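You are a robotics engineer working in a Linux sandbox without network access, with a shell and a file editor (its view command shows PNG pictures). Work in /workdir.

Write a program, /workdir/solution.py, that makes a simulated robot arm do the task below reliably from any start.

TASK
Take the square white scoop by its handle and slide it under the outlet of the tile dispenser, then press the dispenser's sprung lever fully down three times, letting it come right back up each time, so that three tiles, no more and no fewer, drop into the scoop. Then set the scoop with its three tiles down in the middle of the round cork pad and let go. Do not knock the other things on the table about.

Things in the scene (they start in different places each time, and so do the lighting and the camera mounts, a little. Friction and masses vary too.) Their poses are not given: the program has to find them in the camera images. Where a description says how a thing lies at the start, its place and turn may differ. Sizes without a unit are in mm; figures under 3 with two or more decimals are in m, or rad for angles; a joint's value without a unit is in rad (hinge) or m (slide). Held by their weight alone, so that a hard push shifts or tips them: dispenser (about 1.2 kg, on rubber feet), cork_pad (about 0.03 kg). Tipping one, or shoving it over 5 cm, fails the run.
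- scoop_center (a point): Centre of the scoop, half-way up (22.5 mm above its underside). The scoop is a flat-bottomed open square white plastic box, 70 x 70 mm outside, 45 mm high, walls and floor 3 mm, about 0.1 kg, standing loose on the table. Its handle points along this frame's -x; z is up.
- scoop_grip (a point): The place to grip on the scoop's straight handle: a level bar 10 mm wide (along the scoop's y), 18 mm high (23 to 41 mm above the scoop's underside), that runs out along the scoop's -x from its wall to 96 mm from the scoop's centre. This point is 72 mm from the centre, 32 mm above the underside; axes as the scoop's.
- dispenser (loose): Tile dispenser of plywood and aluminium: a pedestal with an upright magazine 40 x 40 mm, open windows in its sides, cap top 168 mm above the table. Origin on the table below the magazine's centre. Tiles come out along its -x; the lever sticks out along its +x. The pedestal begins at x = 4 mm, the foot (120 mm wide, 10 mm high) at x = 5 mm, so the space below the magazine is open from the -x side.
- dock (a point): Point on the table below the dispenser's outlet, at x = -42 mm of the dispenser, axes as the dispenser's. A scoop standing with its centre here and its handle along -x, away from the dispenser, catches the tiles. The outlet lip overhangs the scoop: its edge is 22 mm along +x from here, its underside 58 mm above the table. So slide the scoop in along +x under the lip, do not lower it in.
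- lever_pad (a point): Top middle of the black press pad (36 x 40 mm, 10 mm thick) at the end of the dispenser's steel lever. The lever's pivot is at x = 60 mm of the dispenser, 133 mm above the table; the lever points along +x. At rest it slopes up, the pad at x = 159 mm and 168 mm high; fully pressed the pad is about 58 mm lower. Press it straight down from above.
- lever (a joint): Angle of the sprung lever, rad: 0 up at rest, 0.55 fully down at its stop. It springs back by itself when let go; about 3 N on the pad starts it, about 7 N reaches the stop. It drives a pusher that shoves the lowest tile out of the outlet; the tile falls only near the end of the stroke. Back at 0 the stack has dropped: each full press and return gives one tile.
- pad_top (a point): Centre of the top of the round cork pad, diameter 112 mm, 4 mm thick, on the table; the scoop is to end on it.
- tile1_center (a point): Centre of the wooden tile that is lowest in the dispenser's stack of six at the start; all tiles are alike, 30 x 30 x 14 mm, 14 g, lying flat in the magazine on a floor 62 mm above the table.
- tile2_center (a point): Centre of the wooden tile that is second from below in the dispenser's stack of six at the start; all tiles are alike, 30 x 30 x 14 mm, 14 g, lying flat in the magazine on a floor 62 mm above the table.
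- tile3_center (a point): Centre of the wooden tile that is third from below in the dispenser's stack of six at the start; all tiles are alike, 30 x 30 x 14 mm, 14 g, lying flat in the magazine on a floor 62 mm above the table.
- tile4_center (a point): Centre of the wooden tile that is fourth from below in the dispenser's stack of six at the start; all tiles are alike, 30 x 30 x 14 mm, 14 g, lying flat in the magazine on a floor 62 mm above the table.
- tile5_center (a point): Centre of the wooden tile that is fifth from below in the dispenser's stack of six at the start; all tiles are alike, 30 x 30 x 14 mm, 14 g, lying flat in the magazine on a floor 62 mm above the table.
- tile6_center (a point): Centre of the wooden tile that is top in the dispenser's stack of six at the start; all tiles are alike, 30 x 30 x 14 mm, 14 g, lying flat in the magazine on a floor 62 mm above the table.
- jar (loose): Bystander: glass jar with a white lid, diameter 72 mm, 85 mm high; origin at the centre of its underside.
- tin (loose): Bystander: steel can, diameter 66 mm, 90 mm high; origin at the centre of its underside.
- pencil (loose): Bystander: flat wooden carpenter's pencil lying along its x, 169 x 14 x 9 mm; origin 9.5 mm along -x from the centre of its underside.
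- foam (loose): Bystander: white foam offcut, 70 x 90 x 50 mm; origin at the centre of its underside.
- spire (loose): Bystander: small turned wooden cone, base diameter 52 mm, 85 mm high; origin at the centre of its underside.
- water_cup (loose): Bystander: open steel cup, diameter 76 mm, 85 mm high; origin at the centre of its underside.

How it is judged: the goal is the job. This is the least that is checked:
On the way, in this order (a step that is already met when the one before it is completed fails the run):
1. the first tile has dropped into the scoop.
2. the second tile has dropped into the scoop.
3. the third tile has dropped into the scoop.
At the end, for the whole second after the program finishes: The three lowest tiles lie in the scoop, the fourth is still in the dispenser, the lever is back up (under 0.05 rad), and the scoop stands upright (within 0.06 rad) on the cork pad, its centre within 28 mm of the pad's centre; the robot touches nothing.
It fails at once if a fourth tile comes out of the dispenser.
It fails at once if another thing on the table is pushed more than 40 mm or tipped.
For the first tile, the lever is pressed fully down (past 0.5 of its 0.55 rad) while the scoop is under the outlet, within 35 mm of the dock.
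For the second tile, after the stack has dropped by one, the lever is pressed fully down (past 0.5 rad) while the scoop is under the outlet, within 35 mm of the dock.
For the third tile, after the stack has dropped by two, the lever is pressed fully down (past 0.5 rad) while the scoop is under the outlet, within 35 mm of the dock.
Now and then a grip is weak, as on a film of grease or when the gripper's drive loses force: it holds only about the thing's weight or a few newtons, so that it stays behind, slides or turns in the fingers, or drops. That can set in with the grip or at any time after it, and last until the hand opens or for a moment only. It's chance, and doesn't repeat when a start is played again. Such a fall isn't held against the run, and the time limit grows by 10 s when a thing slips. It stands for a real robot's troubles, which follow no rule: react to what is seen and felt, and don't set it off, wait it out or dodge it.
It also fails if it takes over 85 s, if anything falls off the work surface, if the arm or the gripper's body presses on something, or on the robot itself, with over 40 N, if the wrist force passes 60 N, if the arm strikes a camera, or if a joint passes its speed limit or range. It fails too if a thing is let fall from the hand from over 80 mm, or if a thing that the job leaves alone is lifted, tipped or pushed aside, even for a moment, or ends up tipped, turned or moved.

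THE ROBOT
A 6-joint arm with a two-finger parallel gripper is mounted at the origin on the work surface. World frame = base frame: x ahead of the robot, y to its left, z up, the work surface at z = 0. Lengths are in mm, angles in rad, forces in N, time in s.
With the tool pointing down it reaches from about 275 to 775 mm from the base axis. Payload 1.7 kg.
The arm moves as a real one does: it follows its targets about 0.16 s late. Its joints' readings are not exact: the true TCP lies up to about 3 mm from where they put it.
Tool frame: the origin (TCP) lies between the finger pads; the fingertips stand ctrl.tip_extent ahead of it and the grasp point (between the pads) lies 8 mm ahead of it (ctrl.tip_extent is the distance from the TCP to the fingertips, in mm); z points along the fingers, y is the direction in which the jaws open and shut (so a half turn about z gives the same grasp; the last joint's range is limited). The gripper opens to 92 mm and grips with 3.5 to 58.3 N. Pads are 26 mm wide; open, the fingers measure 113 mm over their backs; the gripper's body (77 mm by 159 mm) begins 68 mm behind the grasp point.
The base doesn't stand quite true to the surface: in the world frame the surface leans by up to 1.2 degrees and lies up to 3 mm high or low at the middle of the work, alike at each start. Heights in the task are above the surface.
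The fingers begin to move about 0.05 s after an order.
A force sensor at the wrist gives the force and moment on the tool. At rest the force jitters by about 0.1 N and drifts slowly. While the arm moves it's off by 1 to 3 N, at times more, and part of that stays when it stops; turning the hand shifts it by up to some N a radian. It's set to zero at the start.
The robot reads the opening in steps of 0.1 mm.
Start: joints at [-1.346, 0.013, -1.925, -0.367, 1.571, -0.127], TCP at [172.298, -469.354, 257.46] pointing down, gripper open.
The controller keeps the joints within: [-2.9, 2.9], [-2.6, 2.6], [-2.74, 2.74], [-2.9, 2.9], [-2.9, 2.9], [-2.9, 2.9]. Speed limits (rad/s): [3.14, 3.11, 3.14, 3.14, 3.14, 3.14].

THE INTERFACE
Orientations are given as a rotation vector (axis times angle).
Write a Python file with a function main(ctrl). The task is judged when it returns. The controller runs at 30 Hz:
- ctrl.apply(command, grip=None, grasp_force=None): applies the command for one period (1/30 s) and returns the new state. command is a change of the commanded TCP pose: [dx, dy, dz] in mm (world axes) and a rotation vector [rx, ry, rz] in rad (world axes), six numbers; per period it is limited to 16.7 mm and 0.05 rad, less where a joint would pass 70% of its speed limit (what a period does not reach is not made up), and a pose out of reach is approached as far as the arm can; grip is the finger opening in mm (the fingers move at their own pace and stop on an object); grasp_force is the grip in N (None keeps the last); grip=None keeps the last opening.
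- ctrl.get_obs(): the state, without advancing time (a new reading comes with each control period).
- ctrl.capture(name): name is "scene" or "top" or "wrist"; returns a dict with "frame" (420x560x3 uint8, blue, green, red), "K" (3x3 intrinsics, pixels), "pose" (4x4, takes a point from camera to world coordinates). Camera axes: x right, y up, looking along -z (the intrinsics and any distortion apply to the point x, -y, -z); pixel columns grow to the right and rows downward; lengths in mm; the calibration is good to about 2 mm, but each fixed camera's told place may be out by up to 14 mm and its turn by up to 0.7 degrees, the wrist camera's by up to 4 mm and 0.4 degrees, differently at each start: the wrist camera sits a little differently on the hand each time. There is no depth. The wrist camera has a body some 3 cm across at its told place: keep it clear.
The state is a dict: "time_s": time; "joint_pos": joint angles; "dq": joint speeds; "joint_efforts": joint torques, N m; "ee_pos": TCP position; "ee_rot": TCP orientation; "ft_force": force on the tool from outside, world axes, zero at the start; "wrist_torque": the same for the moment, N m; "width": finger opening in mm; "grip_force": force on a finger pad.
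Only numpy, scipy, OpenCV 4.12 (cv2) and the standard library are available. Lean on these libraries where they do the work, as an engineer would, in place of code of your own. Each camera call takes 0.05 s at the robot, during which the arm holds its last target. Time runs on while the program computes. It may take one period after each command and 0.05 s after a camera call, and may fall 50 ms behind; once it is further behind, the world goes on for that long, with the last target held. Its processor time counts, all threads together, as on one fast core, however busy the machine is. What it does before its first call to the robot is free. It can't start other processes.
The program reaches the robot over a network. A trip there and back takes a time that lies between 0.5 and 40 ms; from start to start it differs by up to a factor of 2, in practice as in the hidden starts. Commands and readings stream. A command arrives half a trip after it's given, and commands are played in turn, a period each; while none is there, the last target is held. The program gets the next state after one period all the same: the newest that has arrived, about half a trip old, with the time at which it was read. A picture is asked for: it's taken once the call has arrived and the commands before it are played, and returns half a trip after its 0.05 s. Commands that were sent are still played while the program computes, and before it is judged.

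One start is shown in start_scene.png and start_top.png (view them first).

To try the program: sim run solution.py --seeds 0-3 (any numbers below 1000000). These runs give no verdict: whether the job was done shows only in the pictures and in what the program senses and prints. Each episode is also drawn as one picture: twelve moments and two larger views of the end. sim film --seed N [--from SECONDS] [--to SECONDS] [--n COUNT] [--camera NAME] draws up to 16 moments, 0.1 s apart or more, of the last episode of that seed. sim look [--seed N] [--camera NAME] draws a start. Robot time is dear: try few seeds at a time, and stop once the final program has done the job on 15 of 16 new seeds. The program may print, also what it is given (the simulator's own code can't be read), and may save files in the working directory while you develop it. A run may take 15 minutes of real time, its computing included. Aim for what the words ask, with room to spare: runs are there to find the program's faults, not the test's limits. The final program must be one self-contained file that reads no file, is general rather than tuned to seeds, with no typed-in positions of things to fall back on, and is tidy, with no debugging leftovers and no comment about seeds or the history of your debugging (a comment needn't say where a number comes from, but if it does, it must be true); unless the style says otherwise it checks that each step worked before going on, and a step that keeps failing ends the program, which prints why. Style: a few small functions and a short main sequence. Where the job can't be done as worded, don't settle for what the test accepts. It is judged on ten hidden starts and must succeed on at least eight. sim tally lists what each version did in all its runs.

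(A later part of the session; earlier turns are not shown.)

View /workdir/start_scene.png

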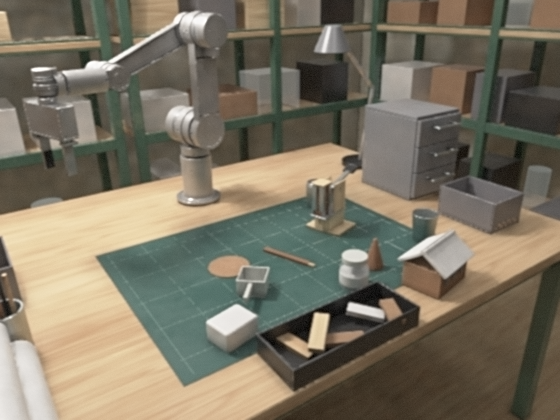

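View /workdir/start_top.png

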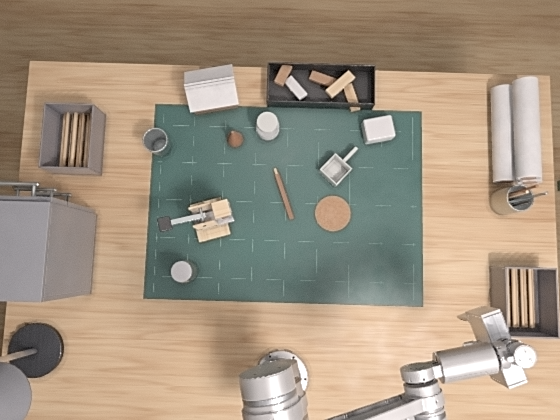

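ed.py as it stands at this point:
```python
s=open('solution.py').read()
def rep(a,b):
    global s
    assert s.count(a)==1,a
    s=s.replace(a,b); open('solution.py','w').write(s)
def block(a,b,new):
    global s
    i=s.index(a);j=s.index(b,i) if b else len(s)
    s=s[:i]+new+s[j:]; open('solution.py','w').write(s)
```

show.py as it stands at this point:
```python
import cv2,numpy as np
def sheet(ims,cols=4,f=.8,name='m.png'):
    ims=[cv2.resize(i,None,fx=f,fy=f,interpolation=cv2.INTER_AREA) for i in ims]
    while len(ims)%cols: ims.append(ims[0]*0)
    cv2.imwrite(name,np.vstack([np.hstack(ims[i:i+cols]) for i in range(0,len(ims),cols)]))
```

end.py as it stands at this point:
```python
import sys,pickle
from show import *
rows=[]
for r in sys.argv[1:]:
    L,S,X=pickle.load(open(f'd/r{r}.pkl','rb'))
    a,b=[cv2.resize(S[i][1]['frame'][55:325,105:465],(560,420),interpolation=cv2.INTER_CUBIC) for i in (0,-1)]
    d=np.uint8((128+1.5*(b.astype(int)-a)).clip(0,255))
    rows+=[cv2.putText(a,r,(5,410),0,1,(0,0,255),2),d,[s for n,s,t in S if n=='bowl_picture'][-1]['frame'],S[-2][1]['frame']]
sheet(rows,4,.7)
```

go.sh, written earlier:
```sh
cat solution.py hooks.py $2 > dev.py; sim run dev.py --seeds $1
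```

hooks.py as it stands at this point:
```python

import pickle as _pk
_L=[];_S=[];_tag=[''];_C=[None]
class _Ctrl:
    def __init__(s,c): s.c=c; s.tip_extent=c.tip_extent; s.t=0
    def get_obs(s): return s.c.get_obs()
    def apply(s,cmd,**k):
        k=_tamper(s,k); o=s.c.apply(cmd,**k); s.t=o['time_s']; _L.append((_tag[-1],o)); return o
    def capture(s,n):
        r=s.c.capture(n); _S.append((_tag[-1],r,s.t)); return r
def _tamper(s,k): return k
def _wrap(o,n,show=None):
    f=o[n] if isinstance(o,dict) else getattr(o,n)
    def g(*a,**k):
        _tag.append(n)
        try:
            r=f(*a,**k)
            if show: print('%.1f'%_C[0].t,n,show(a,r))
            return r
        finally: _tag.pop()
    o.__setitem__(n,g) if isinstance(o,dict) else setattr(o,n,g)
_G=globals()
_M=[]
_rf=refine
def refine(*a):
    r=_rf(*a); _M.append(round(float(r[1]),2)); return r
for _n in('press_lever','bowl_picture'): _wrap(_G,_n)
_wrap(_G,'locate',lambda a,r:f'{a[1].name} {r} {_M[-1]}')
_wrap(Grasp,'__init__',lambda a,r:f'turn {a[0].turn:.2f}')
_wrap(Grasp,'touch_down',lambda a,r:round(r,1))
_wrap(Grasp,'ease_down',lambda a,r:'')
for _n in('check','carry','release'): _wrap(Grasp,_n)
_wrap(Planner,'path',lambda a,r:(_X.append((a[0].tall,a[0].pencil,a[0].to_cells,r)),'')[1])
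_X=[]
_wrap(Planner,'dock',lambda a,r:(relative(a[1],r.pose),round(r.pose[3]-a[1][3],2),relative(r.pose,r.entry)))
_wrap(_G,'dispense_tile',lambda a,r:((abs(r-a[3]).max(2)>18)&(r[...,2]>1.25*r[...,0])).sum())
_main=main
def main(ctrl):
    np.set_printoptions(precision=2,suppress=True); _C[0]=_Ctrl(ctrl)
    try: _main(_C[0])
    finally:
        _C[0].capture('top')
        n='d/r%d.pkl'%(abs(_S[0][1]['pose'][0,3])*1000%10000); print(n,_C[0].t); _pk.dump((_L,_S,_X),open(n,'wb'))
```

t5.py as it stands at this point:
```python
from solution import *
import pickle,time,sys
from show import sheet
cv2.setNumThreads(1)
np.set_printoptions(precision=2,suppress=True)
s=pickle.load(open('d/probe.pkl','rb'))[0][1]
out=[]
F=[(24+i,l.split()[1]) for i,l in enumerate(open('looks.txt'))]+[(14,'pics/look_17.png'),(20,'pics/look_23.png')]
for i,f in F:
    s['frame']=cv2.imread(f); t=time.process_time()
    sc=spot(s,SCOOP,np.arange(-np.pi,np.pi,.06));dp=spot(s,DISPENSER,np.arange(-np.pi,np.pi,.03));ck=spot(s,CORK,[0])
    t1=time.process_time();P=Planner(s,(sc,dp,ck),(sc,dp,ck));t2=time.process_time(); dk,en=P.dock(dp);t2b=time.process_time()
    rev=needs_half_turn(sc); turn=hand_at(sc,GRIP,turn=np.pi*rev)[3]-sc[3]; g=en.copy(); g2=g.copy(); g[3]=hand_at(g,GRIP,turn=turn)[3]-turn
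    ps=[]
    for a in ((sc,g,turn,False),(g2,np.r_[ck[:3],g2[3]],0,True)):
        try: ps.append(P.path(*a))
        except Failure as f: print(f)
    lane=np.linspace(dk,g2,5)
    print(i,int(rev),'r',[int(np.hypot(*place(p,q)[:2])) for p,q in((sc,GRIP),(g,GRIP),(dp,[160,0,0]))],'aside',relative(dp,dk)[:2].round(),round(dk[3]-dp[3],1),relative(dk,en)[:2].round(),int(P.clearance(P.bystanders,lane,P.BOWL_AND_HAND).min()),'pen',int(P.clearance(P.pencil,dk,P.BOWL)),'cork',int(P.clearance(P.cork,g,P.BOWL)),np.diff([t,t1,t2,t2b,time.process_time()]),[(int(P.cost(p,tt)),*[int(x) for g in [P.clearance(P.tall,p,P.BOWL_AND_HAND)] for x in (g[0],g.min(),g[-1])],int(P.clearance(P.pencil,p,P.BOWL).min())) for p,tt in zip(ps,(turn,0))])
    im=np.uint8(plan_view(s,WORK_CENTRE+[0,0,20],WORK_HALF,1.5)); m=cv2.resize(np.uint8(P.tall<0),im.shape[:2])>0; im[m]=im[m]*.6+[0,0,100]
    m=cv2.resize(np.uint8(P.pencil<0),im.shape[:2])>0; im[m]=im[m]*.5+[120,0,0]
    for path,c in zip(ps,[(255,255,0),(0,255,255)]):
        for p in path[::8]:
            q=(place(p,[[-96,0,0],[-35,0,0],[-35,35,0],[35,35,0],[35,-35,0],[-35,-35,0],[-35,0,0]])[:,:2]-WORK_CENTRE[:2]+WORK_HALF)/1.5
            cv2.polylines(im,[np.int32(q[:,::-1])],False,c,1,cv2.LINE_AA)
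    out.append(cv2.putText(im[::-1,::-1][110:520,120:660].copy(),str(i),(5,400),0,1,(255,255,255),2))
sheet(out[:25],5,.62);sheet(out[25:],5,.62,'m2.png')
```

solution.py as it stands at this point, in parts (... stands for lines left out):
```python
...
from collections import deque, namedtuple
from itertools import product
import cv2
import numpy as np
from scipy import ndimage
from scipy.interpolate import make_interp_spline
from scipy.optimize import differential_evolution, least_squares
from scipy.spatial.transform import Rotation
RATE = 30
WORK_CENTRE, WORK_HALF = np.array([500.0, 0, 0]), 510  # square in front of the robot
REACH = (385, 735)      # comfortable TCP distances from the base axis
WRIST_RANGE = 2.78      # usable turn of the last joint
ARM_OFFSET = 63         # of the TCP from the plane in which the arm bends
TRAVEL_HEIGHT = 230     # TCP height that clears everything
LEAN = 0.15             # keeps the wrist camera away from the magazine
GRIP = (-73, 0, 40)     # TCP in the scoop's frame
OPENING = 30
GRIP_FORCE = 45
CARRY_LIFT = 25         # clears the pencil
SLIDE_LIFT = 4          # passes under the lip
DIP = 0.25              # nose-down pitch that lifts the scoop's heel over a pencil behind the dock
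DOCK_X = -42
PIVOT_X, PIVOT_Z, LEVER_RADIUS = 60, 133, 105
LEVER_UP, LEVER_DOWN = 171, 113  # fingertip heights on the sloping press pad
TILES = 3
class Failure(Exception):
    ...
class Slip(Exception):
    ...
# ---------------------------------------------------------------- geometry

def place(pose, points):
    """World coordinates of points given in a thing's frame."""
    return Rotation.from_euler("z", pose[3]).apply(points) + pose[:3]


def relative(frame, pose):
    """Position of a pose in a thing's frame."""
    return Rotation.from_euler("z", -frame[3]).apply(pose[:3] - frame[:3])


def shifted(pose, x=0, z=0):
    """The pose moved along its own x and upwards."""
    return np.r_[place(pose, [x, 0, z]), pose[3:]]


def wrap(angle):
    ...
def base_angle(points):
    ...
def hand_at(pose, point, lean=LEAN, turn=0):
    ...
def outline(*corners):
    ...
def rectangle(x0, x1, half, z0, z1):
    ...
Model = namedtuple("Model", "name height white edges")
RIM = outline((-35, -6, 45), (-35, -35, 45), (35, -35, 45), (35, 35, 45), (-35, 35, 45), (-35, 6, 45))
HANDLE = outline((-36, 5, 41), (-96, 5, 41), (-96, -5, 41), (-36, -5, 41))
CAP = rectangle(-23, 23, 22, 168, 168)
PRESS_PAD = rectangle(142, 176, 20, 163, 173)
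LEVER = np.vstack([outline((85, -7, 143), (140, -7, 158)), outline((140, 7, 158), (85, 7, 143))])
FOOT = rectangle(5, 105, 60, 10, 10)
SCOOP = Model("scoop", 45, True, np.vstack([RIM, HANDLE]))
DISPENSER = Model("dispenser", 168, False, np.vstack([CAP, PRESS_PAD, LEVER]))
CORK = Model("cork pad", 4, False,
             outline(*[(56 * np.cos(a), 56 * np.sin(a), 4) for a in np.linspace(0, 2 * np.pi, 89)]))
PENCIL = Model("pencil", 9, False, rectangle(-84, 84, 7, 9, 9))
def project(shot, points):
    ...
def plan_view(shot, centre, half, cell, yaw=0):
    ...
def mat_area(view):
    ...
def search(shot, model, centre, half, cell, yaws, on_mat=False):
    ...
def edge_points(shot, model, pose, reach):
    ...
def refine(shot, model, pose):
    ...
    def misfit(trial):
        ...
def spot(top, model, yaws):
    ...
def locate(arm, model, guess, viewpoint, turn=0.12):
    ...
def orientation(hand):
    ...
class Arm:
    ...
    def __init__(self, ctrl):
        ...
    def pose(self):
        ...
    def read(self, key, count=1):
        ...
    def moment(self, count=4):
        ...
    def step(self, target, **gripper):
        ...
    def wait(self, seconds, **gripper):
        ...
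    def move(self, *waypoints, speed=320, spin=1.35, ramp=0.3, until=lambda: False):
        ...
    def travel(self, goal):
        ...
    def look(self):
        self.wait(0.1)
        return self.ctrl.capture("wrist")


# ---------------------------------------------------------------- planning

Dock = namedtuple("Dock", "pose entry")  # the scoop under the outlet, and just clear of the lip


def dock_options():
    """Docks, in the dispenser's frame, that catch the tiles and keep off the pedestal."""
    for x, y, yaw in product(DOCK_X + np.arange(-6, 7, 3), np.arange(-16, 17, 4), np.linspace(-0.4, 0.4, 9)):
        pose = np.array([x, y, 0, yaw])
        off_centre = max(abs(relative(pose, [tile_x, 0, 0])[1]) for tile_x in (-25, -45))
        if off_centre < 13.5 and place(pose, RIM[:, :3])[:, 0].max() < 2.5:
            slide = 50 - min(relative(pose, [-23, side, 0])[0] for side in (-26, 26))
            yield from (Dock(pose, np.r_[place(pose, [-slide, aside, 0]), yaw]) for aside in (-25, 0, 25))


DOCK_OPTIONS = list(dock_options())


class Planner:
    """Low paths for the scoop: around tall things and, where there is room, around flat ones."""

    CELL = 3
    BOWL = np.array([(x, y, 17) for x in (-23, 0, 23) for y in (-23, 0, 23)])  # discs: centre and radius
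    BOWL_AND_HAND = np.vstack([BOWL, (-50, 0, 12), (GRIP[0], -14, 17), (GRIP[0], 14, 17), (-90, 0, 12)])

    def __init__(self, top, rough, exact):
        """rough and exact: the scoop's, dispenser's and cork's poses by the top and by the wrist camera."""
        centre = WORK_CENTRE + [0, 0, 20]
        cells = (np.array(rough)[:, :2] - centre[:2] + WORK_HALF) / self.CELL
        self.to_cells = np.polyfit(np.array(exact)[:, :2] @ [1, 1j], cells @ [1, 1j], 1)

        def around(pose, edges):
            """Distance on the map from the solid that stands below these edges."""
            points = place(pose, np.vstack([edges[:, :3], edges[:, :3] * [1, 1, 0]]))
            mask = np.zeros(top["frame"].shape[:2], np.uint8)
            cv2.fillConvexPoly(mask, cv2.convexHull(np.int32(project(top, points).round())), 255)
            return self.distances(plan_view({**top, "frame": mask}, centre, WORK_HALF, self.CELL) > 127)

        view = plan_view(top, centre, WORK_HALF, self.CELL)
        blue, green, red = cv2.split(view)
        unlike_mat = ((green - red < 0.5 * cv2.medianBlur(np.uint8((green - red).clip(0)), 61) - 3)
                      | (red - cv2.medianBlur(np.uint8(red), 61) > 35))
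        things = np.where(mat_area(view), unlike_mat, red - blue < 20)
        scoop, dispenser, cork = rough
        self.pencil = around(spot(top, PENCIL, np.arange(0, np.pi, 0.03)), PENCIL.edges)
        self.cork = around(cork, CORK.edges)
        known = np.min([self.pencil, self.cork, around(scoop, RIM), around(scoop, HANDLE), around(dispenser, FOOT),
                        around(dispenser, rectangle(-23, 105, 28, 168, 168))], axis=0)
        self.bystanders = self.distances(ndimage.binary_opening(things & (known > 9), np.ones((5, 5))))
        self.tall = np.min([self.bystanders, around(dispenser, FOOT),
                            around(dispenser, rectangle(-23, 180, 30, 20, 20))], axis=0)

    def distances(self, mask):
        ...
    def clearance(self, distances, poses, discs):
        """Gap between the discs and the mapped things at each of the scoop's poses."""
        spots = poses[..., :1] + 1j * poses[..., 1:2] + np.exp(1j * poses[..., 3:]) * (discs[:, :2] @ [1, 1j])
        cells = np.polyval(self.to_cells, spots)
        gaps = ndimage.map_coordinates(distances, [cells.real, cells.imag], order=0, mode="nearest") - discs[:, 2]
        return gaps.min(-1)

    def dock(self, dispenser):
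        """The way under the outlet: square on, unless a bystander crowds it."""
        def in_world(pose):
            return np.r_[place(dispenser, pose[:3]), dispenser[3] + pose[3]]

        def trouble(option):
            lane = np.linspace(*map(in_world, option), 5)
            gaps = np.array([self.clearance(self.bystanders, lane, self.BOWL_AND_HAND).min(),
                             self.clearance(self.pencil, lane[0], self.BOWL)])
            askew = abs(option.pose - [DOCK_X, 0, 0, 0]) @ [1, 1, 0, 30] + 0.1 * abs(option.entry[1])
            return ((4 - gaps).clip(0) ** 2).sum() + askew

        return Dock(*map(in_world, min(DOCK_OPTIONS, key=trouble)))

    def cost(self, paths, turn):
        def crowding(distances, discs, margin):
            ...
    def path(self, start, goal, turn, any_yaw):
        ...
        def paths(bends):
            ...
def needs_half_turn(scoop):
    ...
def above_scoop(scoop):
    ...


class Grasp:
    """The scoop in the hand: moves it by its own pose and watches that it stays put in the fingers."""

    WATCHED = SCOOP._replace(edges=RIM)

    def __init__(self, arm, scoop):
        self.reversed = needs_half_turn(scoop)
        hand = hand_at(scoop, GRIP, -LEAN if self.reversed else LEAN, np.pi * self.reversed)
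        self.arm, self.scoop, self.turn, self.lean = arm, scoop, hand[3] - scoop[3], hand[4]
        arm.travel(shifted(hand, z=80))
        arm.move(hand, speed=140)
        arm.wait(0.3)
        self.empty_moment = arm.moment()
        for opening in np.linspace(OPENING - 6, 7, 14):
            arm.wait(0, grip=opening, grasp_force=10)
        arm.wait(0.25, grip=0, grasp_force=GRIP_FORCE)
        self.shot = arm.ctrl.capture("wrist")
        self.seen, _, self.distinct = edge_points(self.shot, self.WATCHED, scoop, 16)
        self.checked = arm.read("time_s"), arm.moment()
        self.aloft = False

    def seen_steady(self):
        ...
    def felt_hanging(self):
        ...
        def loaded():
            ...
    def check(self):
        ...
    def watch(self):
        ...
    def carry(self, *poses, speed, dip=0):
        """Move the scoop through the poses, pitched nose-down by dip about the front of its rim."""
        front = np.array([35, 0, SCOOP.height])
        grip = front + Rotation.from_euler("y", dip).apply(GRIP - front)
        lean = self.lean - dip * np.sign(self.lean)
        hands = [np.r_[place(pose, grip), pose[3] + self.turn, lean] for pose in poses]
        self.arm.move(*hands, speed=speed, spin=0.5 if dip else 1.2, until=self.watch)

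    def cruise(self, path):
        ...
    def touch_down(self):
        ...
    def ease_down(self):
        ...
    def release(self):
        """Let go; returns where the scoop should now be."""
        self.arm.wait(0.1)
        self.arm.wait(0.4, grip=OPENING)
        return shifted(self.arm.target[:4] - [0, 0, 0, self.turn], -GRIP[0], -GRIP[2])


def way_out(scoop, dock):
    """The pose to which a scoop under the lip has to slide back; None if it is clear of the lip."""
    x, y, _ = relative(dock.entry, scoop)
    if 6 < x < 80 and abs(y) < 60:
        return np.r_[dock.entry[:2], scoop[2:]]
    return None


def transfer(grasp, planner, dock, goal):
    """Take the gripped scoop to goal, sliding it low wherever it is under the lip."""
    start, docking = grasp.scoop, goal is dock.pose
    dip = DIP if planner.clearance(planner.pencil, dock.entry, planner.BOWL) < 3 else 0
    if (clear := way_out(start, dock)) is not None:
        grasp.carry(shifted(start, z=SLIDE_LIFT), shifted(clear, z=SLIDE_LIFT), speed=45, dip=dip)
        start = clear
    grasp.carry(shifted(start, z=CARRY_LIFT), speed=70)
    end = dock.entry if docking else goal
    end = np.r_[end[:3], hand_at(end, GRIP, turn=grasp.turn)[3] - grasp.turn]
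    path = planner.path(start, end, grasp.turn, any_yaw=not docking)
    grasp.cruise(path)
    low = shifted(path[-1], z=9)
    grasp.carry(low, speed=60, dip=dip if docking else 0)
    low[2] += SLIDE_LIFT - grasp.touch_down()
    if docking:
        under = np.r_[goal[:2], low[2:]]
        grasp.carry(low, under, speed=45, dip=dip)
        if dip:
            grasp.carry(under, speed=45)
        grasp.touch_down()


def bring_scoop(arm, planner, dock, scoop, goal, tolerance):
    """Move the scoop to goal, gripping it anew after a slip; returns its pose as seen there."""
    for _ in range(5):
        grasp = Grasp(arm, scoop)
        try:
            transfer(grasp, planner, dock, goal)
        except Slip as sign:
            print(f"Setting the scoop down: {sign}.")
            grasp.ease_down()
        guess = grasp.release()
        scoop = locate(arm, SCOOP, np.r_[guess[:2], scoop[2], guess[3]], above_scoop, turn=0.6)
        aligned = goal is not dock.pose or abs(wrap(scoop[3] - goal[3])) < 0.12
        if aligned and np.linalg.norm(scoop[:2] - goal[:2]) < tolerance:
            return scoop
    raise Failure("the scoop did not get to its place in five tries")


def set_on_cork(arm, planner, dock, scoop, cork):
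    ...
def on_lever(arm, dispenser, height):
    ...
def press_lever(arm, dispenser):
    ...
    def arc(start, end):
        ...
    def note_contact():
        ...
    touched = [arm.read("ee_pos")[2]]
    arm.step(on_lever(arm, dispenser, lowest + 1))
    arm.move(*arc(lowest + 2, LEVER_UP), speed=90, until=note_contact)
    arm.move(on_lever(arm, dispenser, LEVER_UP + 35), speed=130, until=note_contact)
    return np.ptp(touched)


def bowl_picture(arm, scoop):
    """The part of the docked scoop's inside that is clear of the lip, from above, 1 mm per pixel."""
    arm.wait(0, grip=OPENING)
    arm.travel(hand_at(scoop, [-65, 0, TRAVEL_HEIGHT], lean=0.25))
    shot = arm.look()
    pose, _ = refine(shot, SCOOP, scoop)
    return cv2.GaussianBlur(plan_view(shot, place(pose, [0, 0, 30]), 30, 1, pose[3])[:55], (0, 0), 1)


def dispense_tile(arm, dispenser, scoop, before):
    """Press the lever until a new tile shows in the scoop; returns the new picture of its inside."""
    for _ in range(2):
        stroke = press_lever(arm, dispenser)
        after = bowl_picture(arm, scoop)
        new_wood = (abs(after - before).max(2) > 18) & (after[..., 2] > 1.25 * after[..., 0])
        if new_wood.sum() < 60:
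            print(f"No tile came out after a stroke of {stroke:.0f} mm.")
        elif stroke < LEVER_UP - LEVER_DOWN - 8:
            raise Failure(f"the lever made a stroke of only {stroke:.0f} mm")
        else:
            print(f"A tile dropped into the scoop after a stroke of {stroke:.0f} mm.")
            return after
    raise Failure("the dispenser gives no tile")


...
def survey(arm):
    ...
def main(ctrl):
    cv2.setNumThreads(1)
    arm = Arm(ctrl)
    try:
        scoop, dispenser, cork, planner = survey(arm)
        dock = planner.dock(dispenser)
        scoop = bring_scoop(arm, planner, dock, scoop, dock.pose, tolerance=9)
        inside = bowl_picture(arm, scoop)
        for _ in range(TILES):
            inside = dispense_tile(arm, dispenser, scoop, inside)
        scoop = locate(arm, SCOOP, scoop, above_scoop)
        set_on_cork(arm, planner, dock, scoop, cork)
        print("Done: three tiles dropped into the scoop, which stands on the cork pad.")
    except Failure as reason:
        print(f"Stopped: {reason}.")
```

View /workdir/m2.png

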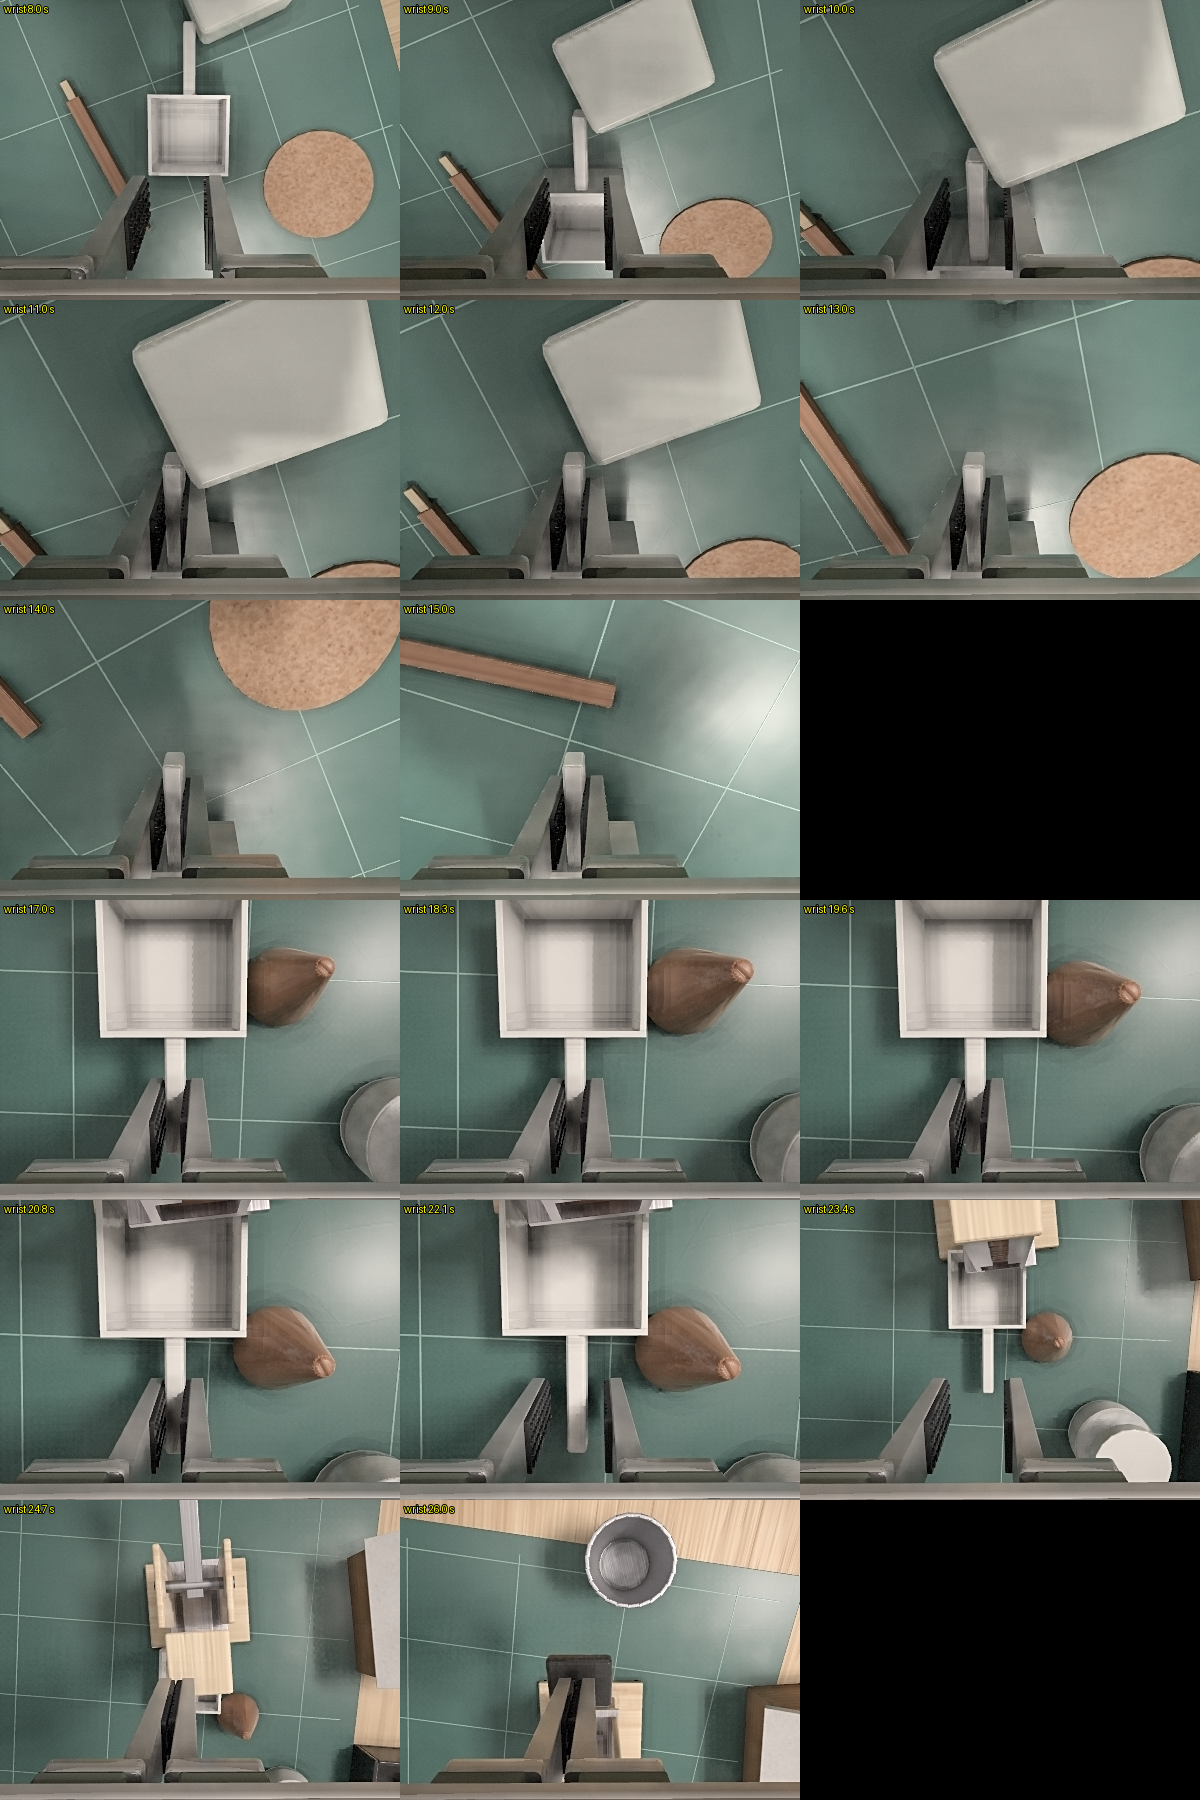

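```bash
cd /workdir; cp solution.py v3.py; python3 - <<'E'
from ed import *
rep("OPENING = 30\n","SHORT_GRIP = (-61, 0, 40)  # the same where something crowds the handle's end\nOPENING = 30\n")
block('Dock = namedtuple','class Planner:','''# The scoop's pose under the outlet, its pose just clear of the lip, and its pitch in between.
Dock = namedtuple("Dock", "pose entry dip")


def dock_poses():
    """Scoop poses, in the dispenser's frame, that catch the tiles and leave room for the hand."""
    tile = np.array(list(product((-24, -52), (-15, 15), [0])))
    tower = np.array([(x, side * half, 0) for x, half in ((-23, 23), (20, 34), (50, 34)) for side in (-1, 1)])
    for x, y, yaw in product(DOCK_X + np.arange(-6, 7, 3), np.arange(-18, 19, 3), np.linspace(-1.5, 1.5, 31)):
        pose = np.array([x, y, 0, yaw])
        ahead, aside, _ = relative(pose, tower).T
        if abs(relative(pose, tile)).max() < 31 and np.all((ahead > -24) | (abs(aside) > 88)):
            yield pose


def dock_options():
    """Docks whose straight way in keeps off the foot, each with a price for leaving the square-on way."""
    lengths = np.arange(20, 110, 2)
    for pose, heading in product(dock_poses(), np.linspace(-1.5, 1.5, 9)):
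        rim, out = place(pose, RIM[:, :3]), np.array([-np.cos(heading), -np.sin(heading), 0])
        x, y, _ = np.moveaxis(rim + lengths[:, None, None] * out, -1, 0)
        clear = np.hypot((-23 - x).clip(0), (abs(y) - 28).clip(0)).min(1) > 14
        if clear.any() and rim[:, 0].max() < 2.5:
            entry = pose + np.r_[lengths[clear][0] * out, 0]
            price = abs(pose - [DOCK_X, 0, 0, 0]) @ [1, 2, 0, 30] + 8 * abs(heading) + 3 * max(rim[:, 0].max() + 3, 0)
            yield price, Dock(pose, entry, 0)
            if abs(pose[3]) < 0.45 and abs(heading - pose[3]) < 0.7:
                yield price + 6, Dock(pose, entry, DIP)


DOCK_PRICES, DOCKS = zip(*dock_options())


''')
block('    BOWL_AND_HAND = ','    def __init__(self, top','''    HAND = np.array([(-50, 0, 12), (GRIP[0], -14, 17), (GRIP[0], 14, 17), (-90, 0, 12)])
    BOWL_AND_HAND = np.vstack([BOWL, HAND])
    WALLS = RIM[::3, :3] * [1, 1, 0]

''')
block('    def dock(self, dispenser):','    def path(','''    @staticmethod
    def strain(poses, turn):
        """How far the hand holding the scoop is beyond the arm's reach and the wrist's range."""
        grips = poses[..., :2] + GRIP[0] * np.stack([np.cos(poses[..., 3]), np.sin(poses[..., 3])], -1)
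        radius = np.linalg.norm(grips, axis=-1)
        overturn = abs(poses[..., 3] + turn - base_angle(grips)) - WRIST_RANGE
        return abs(radius - radius.clip(*REACH)) + 1000 * overturn.clip(0)

    def dock(self, dispenser, scoop):
        """The way under the outlet: square on, unless a bystander crowds it."""
        local = np.linspace([dock.pose for dock in DOCKS], [dock.entry for dock in DOCKS], 5).reshape(-1, 4)
        lanes = np.c_[place(dispenser, local[:, :3]), wrap(dispenser[3] + local[:, 3])].reshape(5, -1, 4)
        tall = self.clearance(self.bystanders, lanes, np.vstack([self.WALLS, self.HAND])).min(0)
        flat = self.clearance(self.pencil, lanes, self.WALLS)
        gaps = np.array([tall, np.where([dock.dip for dock in DOCKS], flat[0], flat.min(0))])
        first_turn = -np.pi * np.sign(lanes[..., 3]) * needs_half_turn(scoop)
        strain = np.maximum(self.strain(lanes, first_turn), self.strain(lanes, 0)).max(0)
        best = np.argmin(2 * ((9 - gaps).clip(0) ** 2).sum(0) + (strain / 5) ** 2 + DOCK_PRICES)
        if gaps[:, best].min() < -10:
            raise Failure("something blocks every way under the outlet")
        return Dock(lanes[0, best], lanes[-1, best], DOCKS[best].dip)

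    def cost(self, paths, turn):
        def crowding(distances, discs, margin):
            return (1 - self.clearance(distances, paths, discs) / margin).clip(0) ** 2

        trouble = (60 * crowding(self.tall, self.BOWL_AND_HAND, 30)
                   + 12 * crowding(self.pencil, self.BOWL, 25).clip(0, 1)
                   + 1.5 * crowding(self.cork, self.BOWL, 10).clip(0, 1)
                   + self.strain(paths, turn))
        lengths = np.linalg.norm(np.diff(paths, axis=-2) * [1, 1, 0, 100], axis=-1)
        return (lengths * (1 + np.maximum(trouble[..., 1:], trouble[..., :-1]))).sum(-1) + 30 * trouble[..., -1]

''')
block('def relative(','def shifted','''def relative(pose, points):
    """World points in a thing's frame."""
    return Rotation.from_euler("z", -pose[3]).apply(points - pose[:3])


''')
block('def way_out','    grasp.carry(shifted(start, z=CARRY_LIFT)','''def under_lip(scoop, dock):
    return np.linalg.norm(scoop[:2] - dock.pose[:2]) < np.linalg.norm(dock.entry[:2] - dock.pose[:2]) - 6


def transfer(grasp, planner, dock, goal):
    """Take the gripped scoop to goal, sliding it low wherever it is under the lip."""
    start, docking, dip = grasp.scoop, goal is dock.pose, dock.dip
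    if under_lip(start, dock):
        start = np.r_[dock.entry[:2], start[2:]]
        grasp.carry(shifted(grasp.scoop, z=SLIDE_LIFT), shifted(start, z=SLIDE_LIFT), speed=45, dip=dip)
''')
rep("def __init__(self, arm, scoop):\n        self.reversed = needs_half_turn(scoop)\n        hand = hand_at(scoop, GRIP,","def __init__(self, arm, scoop, grip):\n        self.grip, self.reversed = grip, needs_half_turn(scoop)\n        hand = hand_at(scoop, grip,")
rep("apply(GRIP - front)","apply(self.grip - front)")
rep("        grasp = Grasp(arm, scoop)\n","        crowded = planner.clearance(planner.bystanders, scoop, planner.HAND) < 6\n        grasp = Grasp(arm, scoop, SHORT_GRIP if crowded else GRIP)\n")
block('def bowl_picture','def dispense_tile','''def bowl_picture(arm, dispenser, scoop):
    """The part of the docked scoop's inside that is clear of the lip, from above, 1 mm per pixel."""
    arm.wait(0, grip=OPENING)
    arm.travel(hand_at(dispenser, [-107, 0, TRAVEL_HEIGHT], lean=0.25))
    shot = arm.look()
    pose, _ = refine(shot, SCOOP, scoop)
    return cv2.GaussianBlur(plan_view(shot, place(pose, [0, 0, 30]), 30, 1, dispenser[3])[:55], (0, 0), 1)


''')
rep("after = bowl_picture(arm, scoop)","after = bowl_picture(arm, dispenser, scoop)")
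rep("inside = bowl_picture(arm, scoop)","inside = bowl_picture(arm, dispenser, scoop)")
rep("planner.dock(dispenser)","planner.dock(dispenser, scoop)")
E
python3 - <<'E'
s=open('hooks.py').read()
s=s.replace("(relative(a[1],r.pose),round(r.pose[3]-a[1][3],2),relative(r.pose,r.entry))","(relative(a[1],r.pose[:3]),round(r.pose[3]-a[1][3],2),relative(a[1],r.entry[:3]),r.dip)").replace("f'turn {a[0].turn:.2f}'","f'turn {a[0].turn:.2f} {a[0].grip}'")
open('hooks.py','w').write(s)
E
cat > t5.py <<'E'
import time;t=time.process_time()
from solution import *
print(len(DOCKS),time.process_time()-t)
import pickle,sys
from show import sheet
cv2.setNumThreads(1)
np.set_printoptions(precision=2,suppress=True)
s=pickle.load(open('d/probe.pkl','rb'))[0][1]
out=[]
F=[(24+i,l.split()[1]) for i,l in enumerate(open('looks.txt'))]+[(i,f'pics/look_{i+1 if i<8 else i+3}.png') for i in range(24)]
for i,f in F:
    s['frame']=cv2.imread(f)
    sc=spot(s,SCOOP,np.arange(-np.pi,np.pi,.06));dp=spot(s,DISPENSER,np.arange(-np.pi,np.pi,.03));ck=spot(s,CORK,[0])
    P=Planner(s,(sc,dp,ck),(sc,dp,ck));t2=time.process_time()
    try: dk,en,dip=P.dock(dp,sc)
    except Failure as e: print(i,f,e); continue
    t2=time.process_time()-t2
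    rev=needs_half_turn(sc); turn=hand_at(sc,GRIP,turn=np.pi*rev)[3]-sc[3]; g=en.copy(); g[3]=hand_at(g,GRIP,turn=turn)[3]-turn
    ps=[]
    for a in ((sc,g,turn,False),(en,np.r_[ck[:3],en[3]],0,True)):
        try: ps.append(P.path(*a))
        except Failure as e: print(i,e)
    gaps=[[int(x) for g in [P.clearance(P.bystanders,p,np.vstack([P.WALLS,P.HAND]))] for x in (g[0],g.min(),g[-1])] for p in ps]
    if abs(relative(dp,en[:3])[1])<.1 and not dip and len(ps)==2 and np.min(gaps)>8: continue
    lane=np.linspace(dk,en,5)
    print(i,int(rev),relative(dp,dk[:3])[:2].round(),round(dk[3]-dp[3],1),relative(dp,en[:3])[:2].round(),dip,'gap',int(P.clearance(P.bystanders,lane,np.vstack([P.WALLS,P.HAND])).min()),'pen',int(P.clearance(P.pencil,dk,P.WALLS)),round(t2,2),gaps)
    im=np.uint8(plan_view(s,WORK_CENTRE+[0,0,20],WORK_HALF,1.5)); m=cv2.resize(np.uint8(P.bystanders<0),im.shape[:2])>0; im[m]=im[m]*.6+[0,0,100]
    for path,c in zip(ps+[[dk]],[(255,255,0),(0,255,255),(255,0,255)]):
        for p in path[::8]:
            q=(place(p,[[-96,0,0],[-35,0,0],[-35,35,0],[35,35,0],[35,-35,0],[-35,-35,0],[-35,0,0]])[:,:2]-WORK_CENTRE[:2]+WORK_HALF)/1.5
            cv2.polylines(im,[np.int32(q[:,::-1])],False,c,1,cv2.LINE_AA)
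    out.append(cv2.putText(im[::-1,::-1][110:450,120:660].copy(),str(i),(5,330),0,1,(255,255,255),2))
sheet(out,5,.7)
E
OPENBLAS_NUM_THREADS=1 python3 t5.py
```

View /workdir/m.png

```text
5776 1.0812531079999999
35 0 [-45.  -0.] -0.2 [-74.  27.] 0 gap 10 pen 189 0.07 [[251, 22, 22], [22, 22, 61]]
48 0 [-42.  -0.] 0.0 [-74.   0.] 0.25 gap 129 pen 21 0.08 [[133, 114, 136], [136, 102, 117]]
56 1 [-45.   0.] -0.2 [-77.  12.] 0 gap 11 pen 85 0.07 [[93, 12, 12], [12, 12, 137]]
63 0 [-42.   0.] 0.0 [-74.  -0.] 0 gap 48 pen 169 0.08 [[5, 5, 48], [48, 45, 137]]
68 0 [-42.   0.] 0.0 [-74.  -0.] 0 gap 143 pen 193 0.07 [[1, 1, 174], [174, 174, 280]]
69 0 [-45.  15.] -0.3 [-75.  27.] 0 gap 6 pen 227 0.08 [[224, 6, 6], [6, 6, 99]]
72 there is no free path for the scoop
72 there is no free path for the scoop
72 0 [-36. -15.] -4.8 [-40. -77.] 0 gap 6 pen 6 0.07 []
73 1 [-45.   0.] -0.2 [-77.  12.] 0 gap 10 pen 152 0.07 [[183, 12, 12], [12, 12, 66]]
74 1 [-42.   0.] 0.0 [-74.  -0.] 0 gap 93 pen 180 0.07 [[4, 4, 93], [93, 93, 118]]
75 0 [-36.   6.] -1.5 [-41.  78.] 0 gap -9 pen 213 0.07 [[260, 33, 33], [33, 32, 56]]
76 0 [-48.  -0.] -1.2 [-53.  70.] 0 gap 9 pen 89 0.07 [[239, 29, 30], [30, 28, 125]]
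77 0 [-48.   0.] -1.2 [-53.  70.] 0 gap 10 pen 192 0.07 [[91, 28, 30], [30, 29, 186]]
0 0 [-42.  -0.] 0.0 [-74. -12.] 0 gap 146 pen 144 0.07 [[96, 96, 177], [177, 132, 132]]
1 0 [-42.   0.] 0.0 [-74.  -0.] 0.25 gap 75 pen 15 0.07 [[180, 56, 75], [75, 43, 72]]
10 0 [-42.   0.] 0.0 [-74.  -0.] 0 gap 45 pen 39 0.08 [[1, 1, 45], [45, 45, 95]]
17 0 [-42.   0.] 0.0 [-74.  -0.] 0 gap 93 pen 132 0.1 [[6, 6, 93], [93, 33, 168]]
20 1 [-42.  12.] -0.1 [-74.  24.] 0 gap 9 pen 252 0.08 [[103, 18, 18], [18, 18, 288]]
```

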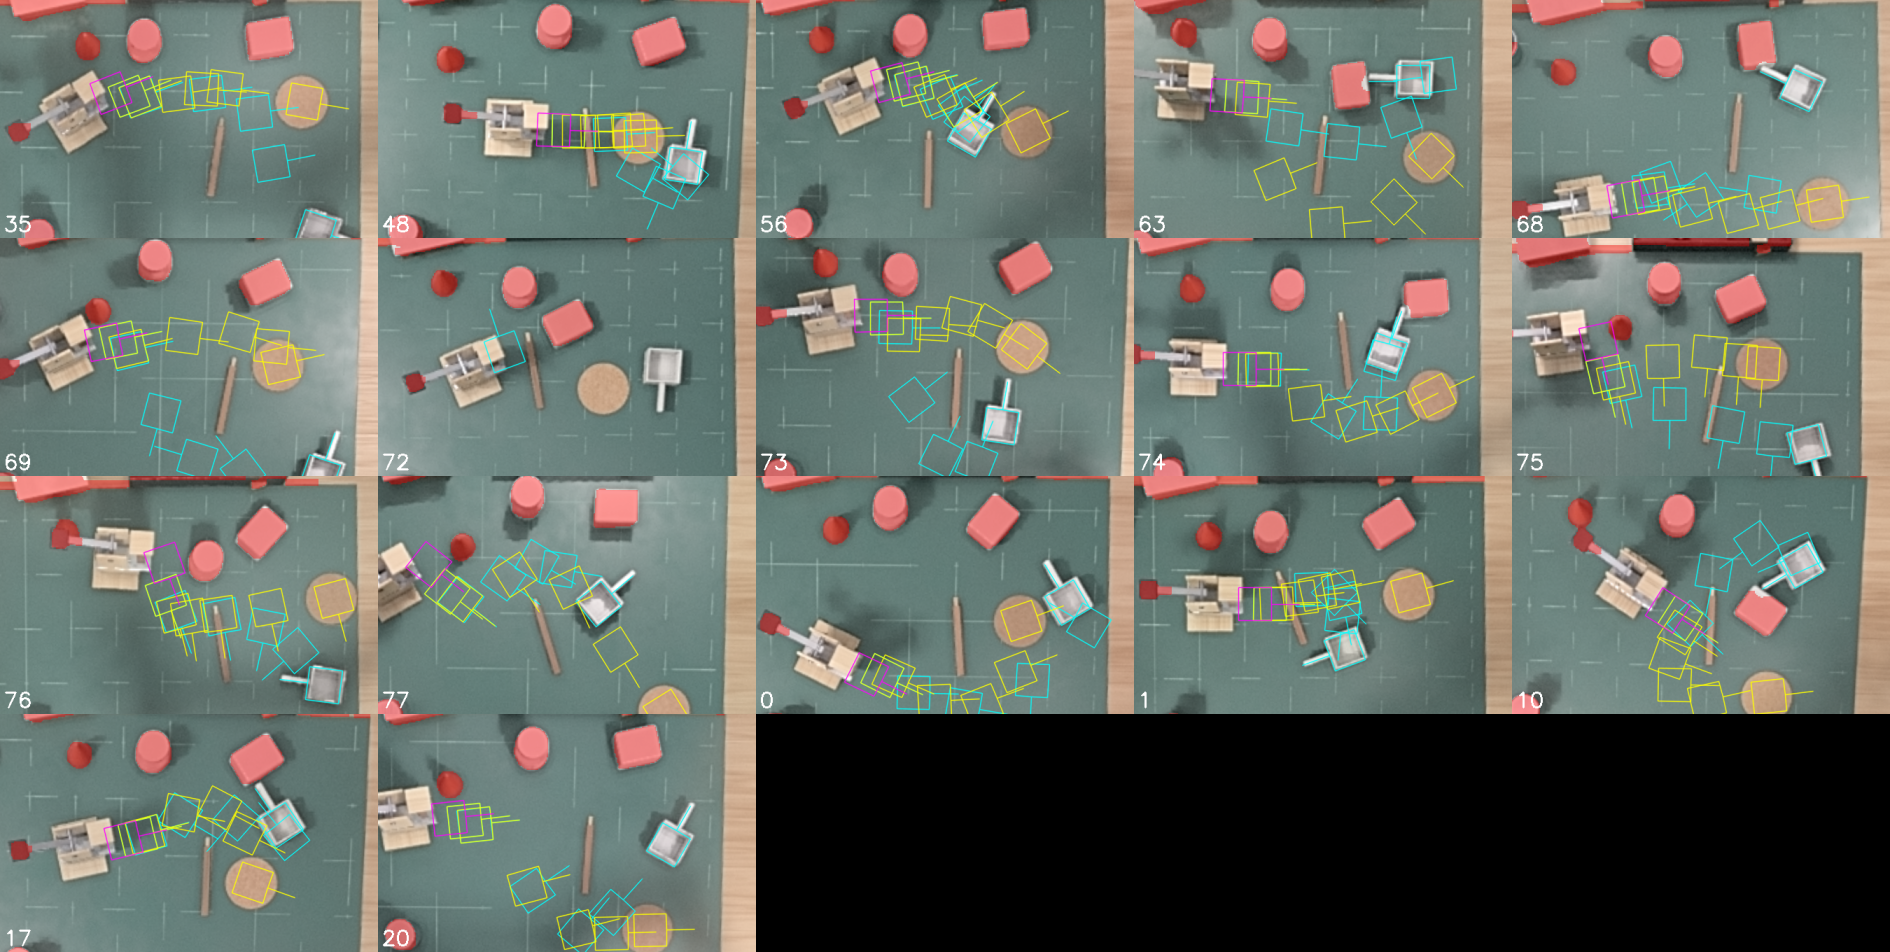

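```bash
cd /workdir; sed -i 's/wrap(dispenser\[3\] + local\[:, 3\])/dispenser[3] + local[:, 3]/' solution.py; OPENBLAS_NUM_THREADS=1 python3 t5.py | grep -E '^72|free|block'; rm o.txt; sh go.sh 206 >> o.txt; grep -q Done o.txt && for s in 204 207 200; do sh go.sh $s >> o.txt; done; grep -v -E 'path|drawn|1 run|cork pad \[|dispenser \[' o.txt; python3 end.py $(grep -o 'd/r[0-9]*' o.txt | cut -c4-)
```

View /workdir/m.png

```text
72 0 [-36.   6.] -1.5 [-42. -80.] 0 gap 8 pen -4 0.07 [[123, -3, 8], [8, -3, 84]]
seed 206: ran (64.27 s, 1.52 s of it while the program computed)
  peaks (forces smoothed over 0.04 s; joint_speed as a share of its limit): {'wrist_N': 11.33, 'joint_speed': 0.46}
  printed:
    8.8 locate scoop [ 398.95 -349.75    5.82   -1.74] 0.96
    8.8 dock (array([-48.,   0.,   0.]), np.float64(-1.2), array([-76.46,  59.55,   0.  ]), 0)
    11.6 __init__ turn 0.00 (-73, 0, 40)
    18.7 touch_down 8.2
    21.8 touch_down 2.8
    23.2 locate scoop [668.22  -1.59   4.94   0.32] 0.8
    A tile dropped into the scoop after a stroke of 59 mm.
    32.8 dispense_tile 836
    A tile dropped into the scoop after a stroke of 59 mm.
    40.4 dispense_tile 824
    A tile dropped into the scoop after a stroke of 59 mm.
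    48.1 dispense_tile 557
    50.0 locate scoop [668.28  -1.63   4.97   0.32] 0.78
    52.6 __init__ turn -0.00 (-73, 0, 40)
    60.6 touch_down 5.5
    62.0 locate scoop [ 590.55 -372.66   12.      0.17] 0.95
    Done: three tiles dropped into the scoop, which stands on the cork pad.
    d/r4004.pkl 62.8083
seed 204: ran (64.51 s, 1.8 s of it while the program computed)
  peaks (forces smoothed over 0.04 s; joint_speed as a share of its limit): {'wrist_N': 12.26, 'joint_speed': 0.47}
  printed:
    8.6 locate scoop [ 418.23 -308.08    4.92    0.28] 0.96
    8.6 dock (array([-36.,   6.,   0.]), np.float64(-1.5), array([-41.09,  77.82,   0.  ]), 0)
    11.5 __init__ turn -0.00 (-73, 0, 40)
    18.4 touch_down 8.2
    21.6 touch_down 1.8
    23.0 locate scoop [635.81 140.47   3.03   0.22] 0.79
    A tile dropped into the scoop after a stroke of 57 mm.
    32.8 dispense_tile 871
    A tile dropped into the scoop after a stroke of 58 mm.
    40.4 dispense_tile 712
    A tile dropped into the scoop after a stroke of 58 mm.
    48.0 dispense_tile 318
    50.1 locate scoop [635.75 140.62   3.04   0.22] 0.78
    52.7 __init__ turn -0.00 (-73, 0, 40)
    60.9 touch_down 5.2
    62.3 locate scoop [ 593.5  -212.75   10.04    0.35] 0.95
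    Done: three tiles dropped into the scoop, which stands on the cork pad.
    d/r4299.pkl 63.0917
seed 207: ran (66.95 s, 1.51 s of it while the program computed)
  peaks (forces smoothed over 0.04 s; joint_speed as a share of its limit): {'wrist_N': 13.07, 'joint_speed': 0.45}
  printed:
    8.1 locate scoop [ 547.58 -149.53    6.98    2.29] 0.91
    8.1 dock (array([-48.,   0.,   0.]), np.float64(-1.2), array([-52.95,  69.82,   0.  ]), 0)
    10.9 __init__ turn 0.00 (-73, 0, 40)
    17.3 touch_down 7.5
    20.4 touch_down 2.5
    21.9 locate scoop [628.34 217.7    4.54   0.89] 0.7
    A tile dropped into the scoop after a stroke of 59 mm.
    31.9 dispense_tile 916
    A tile dropped into the scoop after a stroke of 59 mm.
    39.9 dispense_tile 553
    A tile dropped into the scoop after a stroke of 59 mm.
    47.9 dispense_tile 979
    49.9 locate scoop [628.39 217.69   4.87   0.89] 0.73
    52.4 __init__ turn 0.00 (-73, 0, 40)
    63.3 touch_down 4.8
    64.7 locate scoop [ 320.85 -295.79    9.23    0.78] 0.84
    Done: three tiles dropped into the scoop, which stands on the cork pad.
    d/r5437.pkl 65.45
seed 200: ran (63.35 s, 1.34 s of it while the program computed)
  peaks (forces smoothed over 0.04 s; joint_speed as a share of its limit): {'wrist_N': 12.43, 'joint_speed': 0.67}
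  printed:
    7.4 locate scoop [ 592.8  -218.6     6.61    2.79] 0.93
    7.4 dock (array([-42.,  -0.,   0.]), np.float64(0.0), array([-74.,   0.,   0.]), 0)
    11.0 __init__ turn -3.14 (-61, 0, 40)
    18.0 touch_down 6.8
    20.0 touch_down 4.2
    24.4 locate scoop [553.03 105.45   2.58   1.55] 0.82
    A tile dropped into the scoop after a stroke of 58 mm.
    33.1 dispense_tile 913
    A tile dropped into the scoop after a stroke of 58 mm.
    40.6 dispense_tile 1033
    A tile dropped into the scoop after a stroke of 59 mm.
    48.2 dispense_tile 859
    49.3 locate scoop [552.95 105.52   2.89   1.55] 0.86
    51.9 __init__ turn -0.00 (-73, 0, 40)
    59.8 touch_down 4.5
    61.2 locate scoop [ 493.59 -322.08   10.04    1.84] 0.99
    Done: three tiles dropped into the scoop, which stands on the cork pad.
    d/r1574.pkl 61.9417
```

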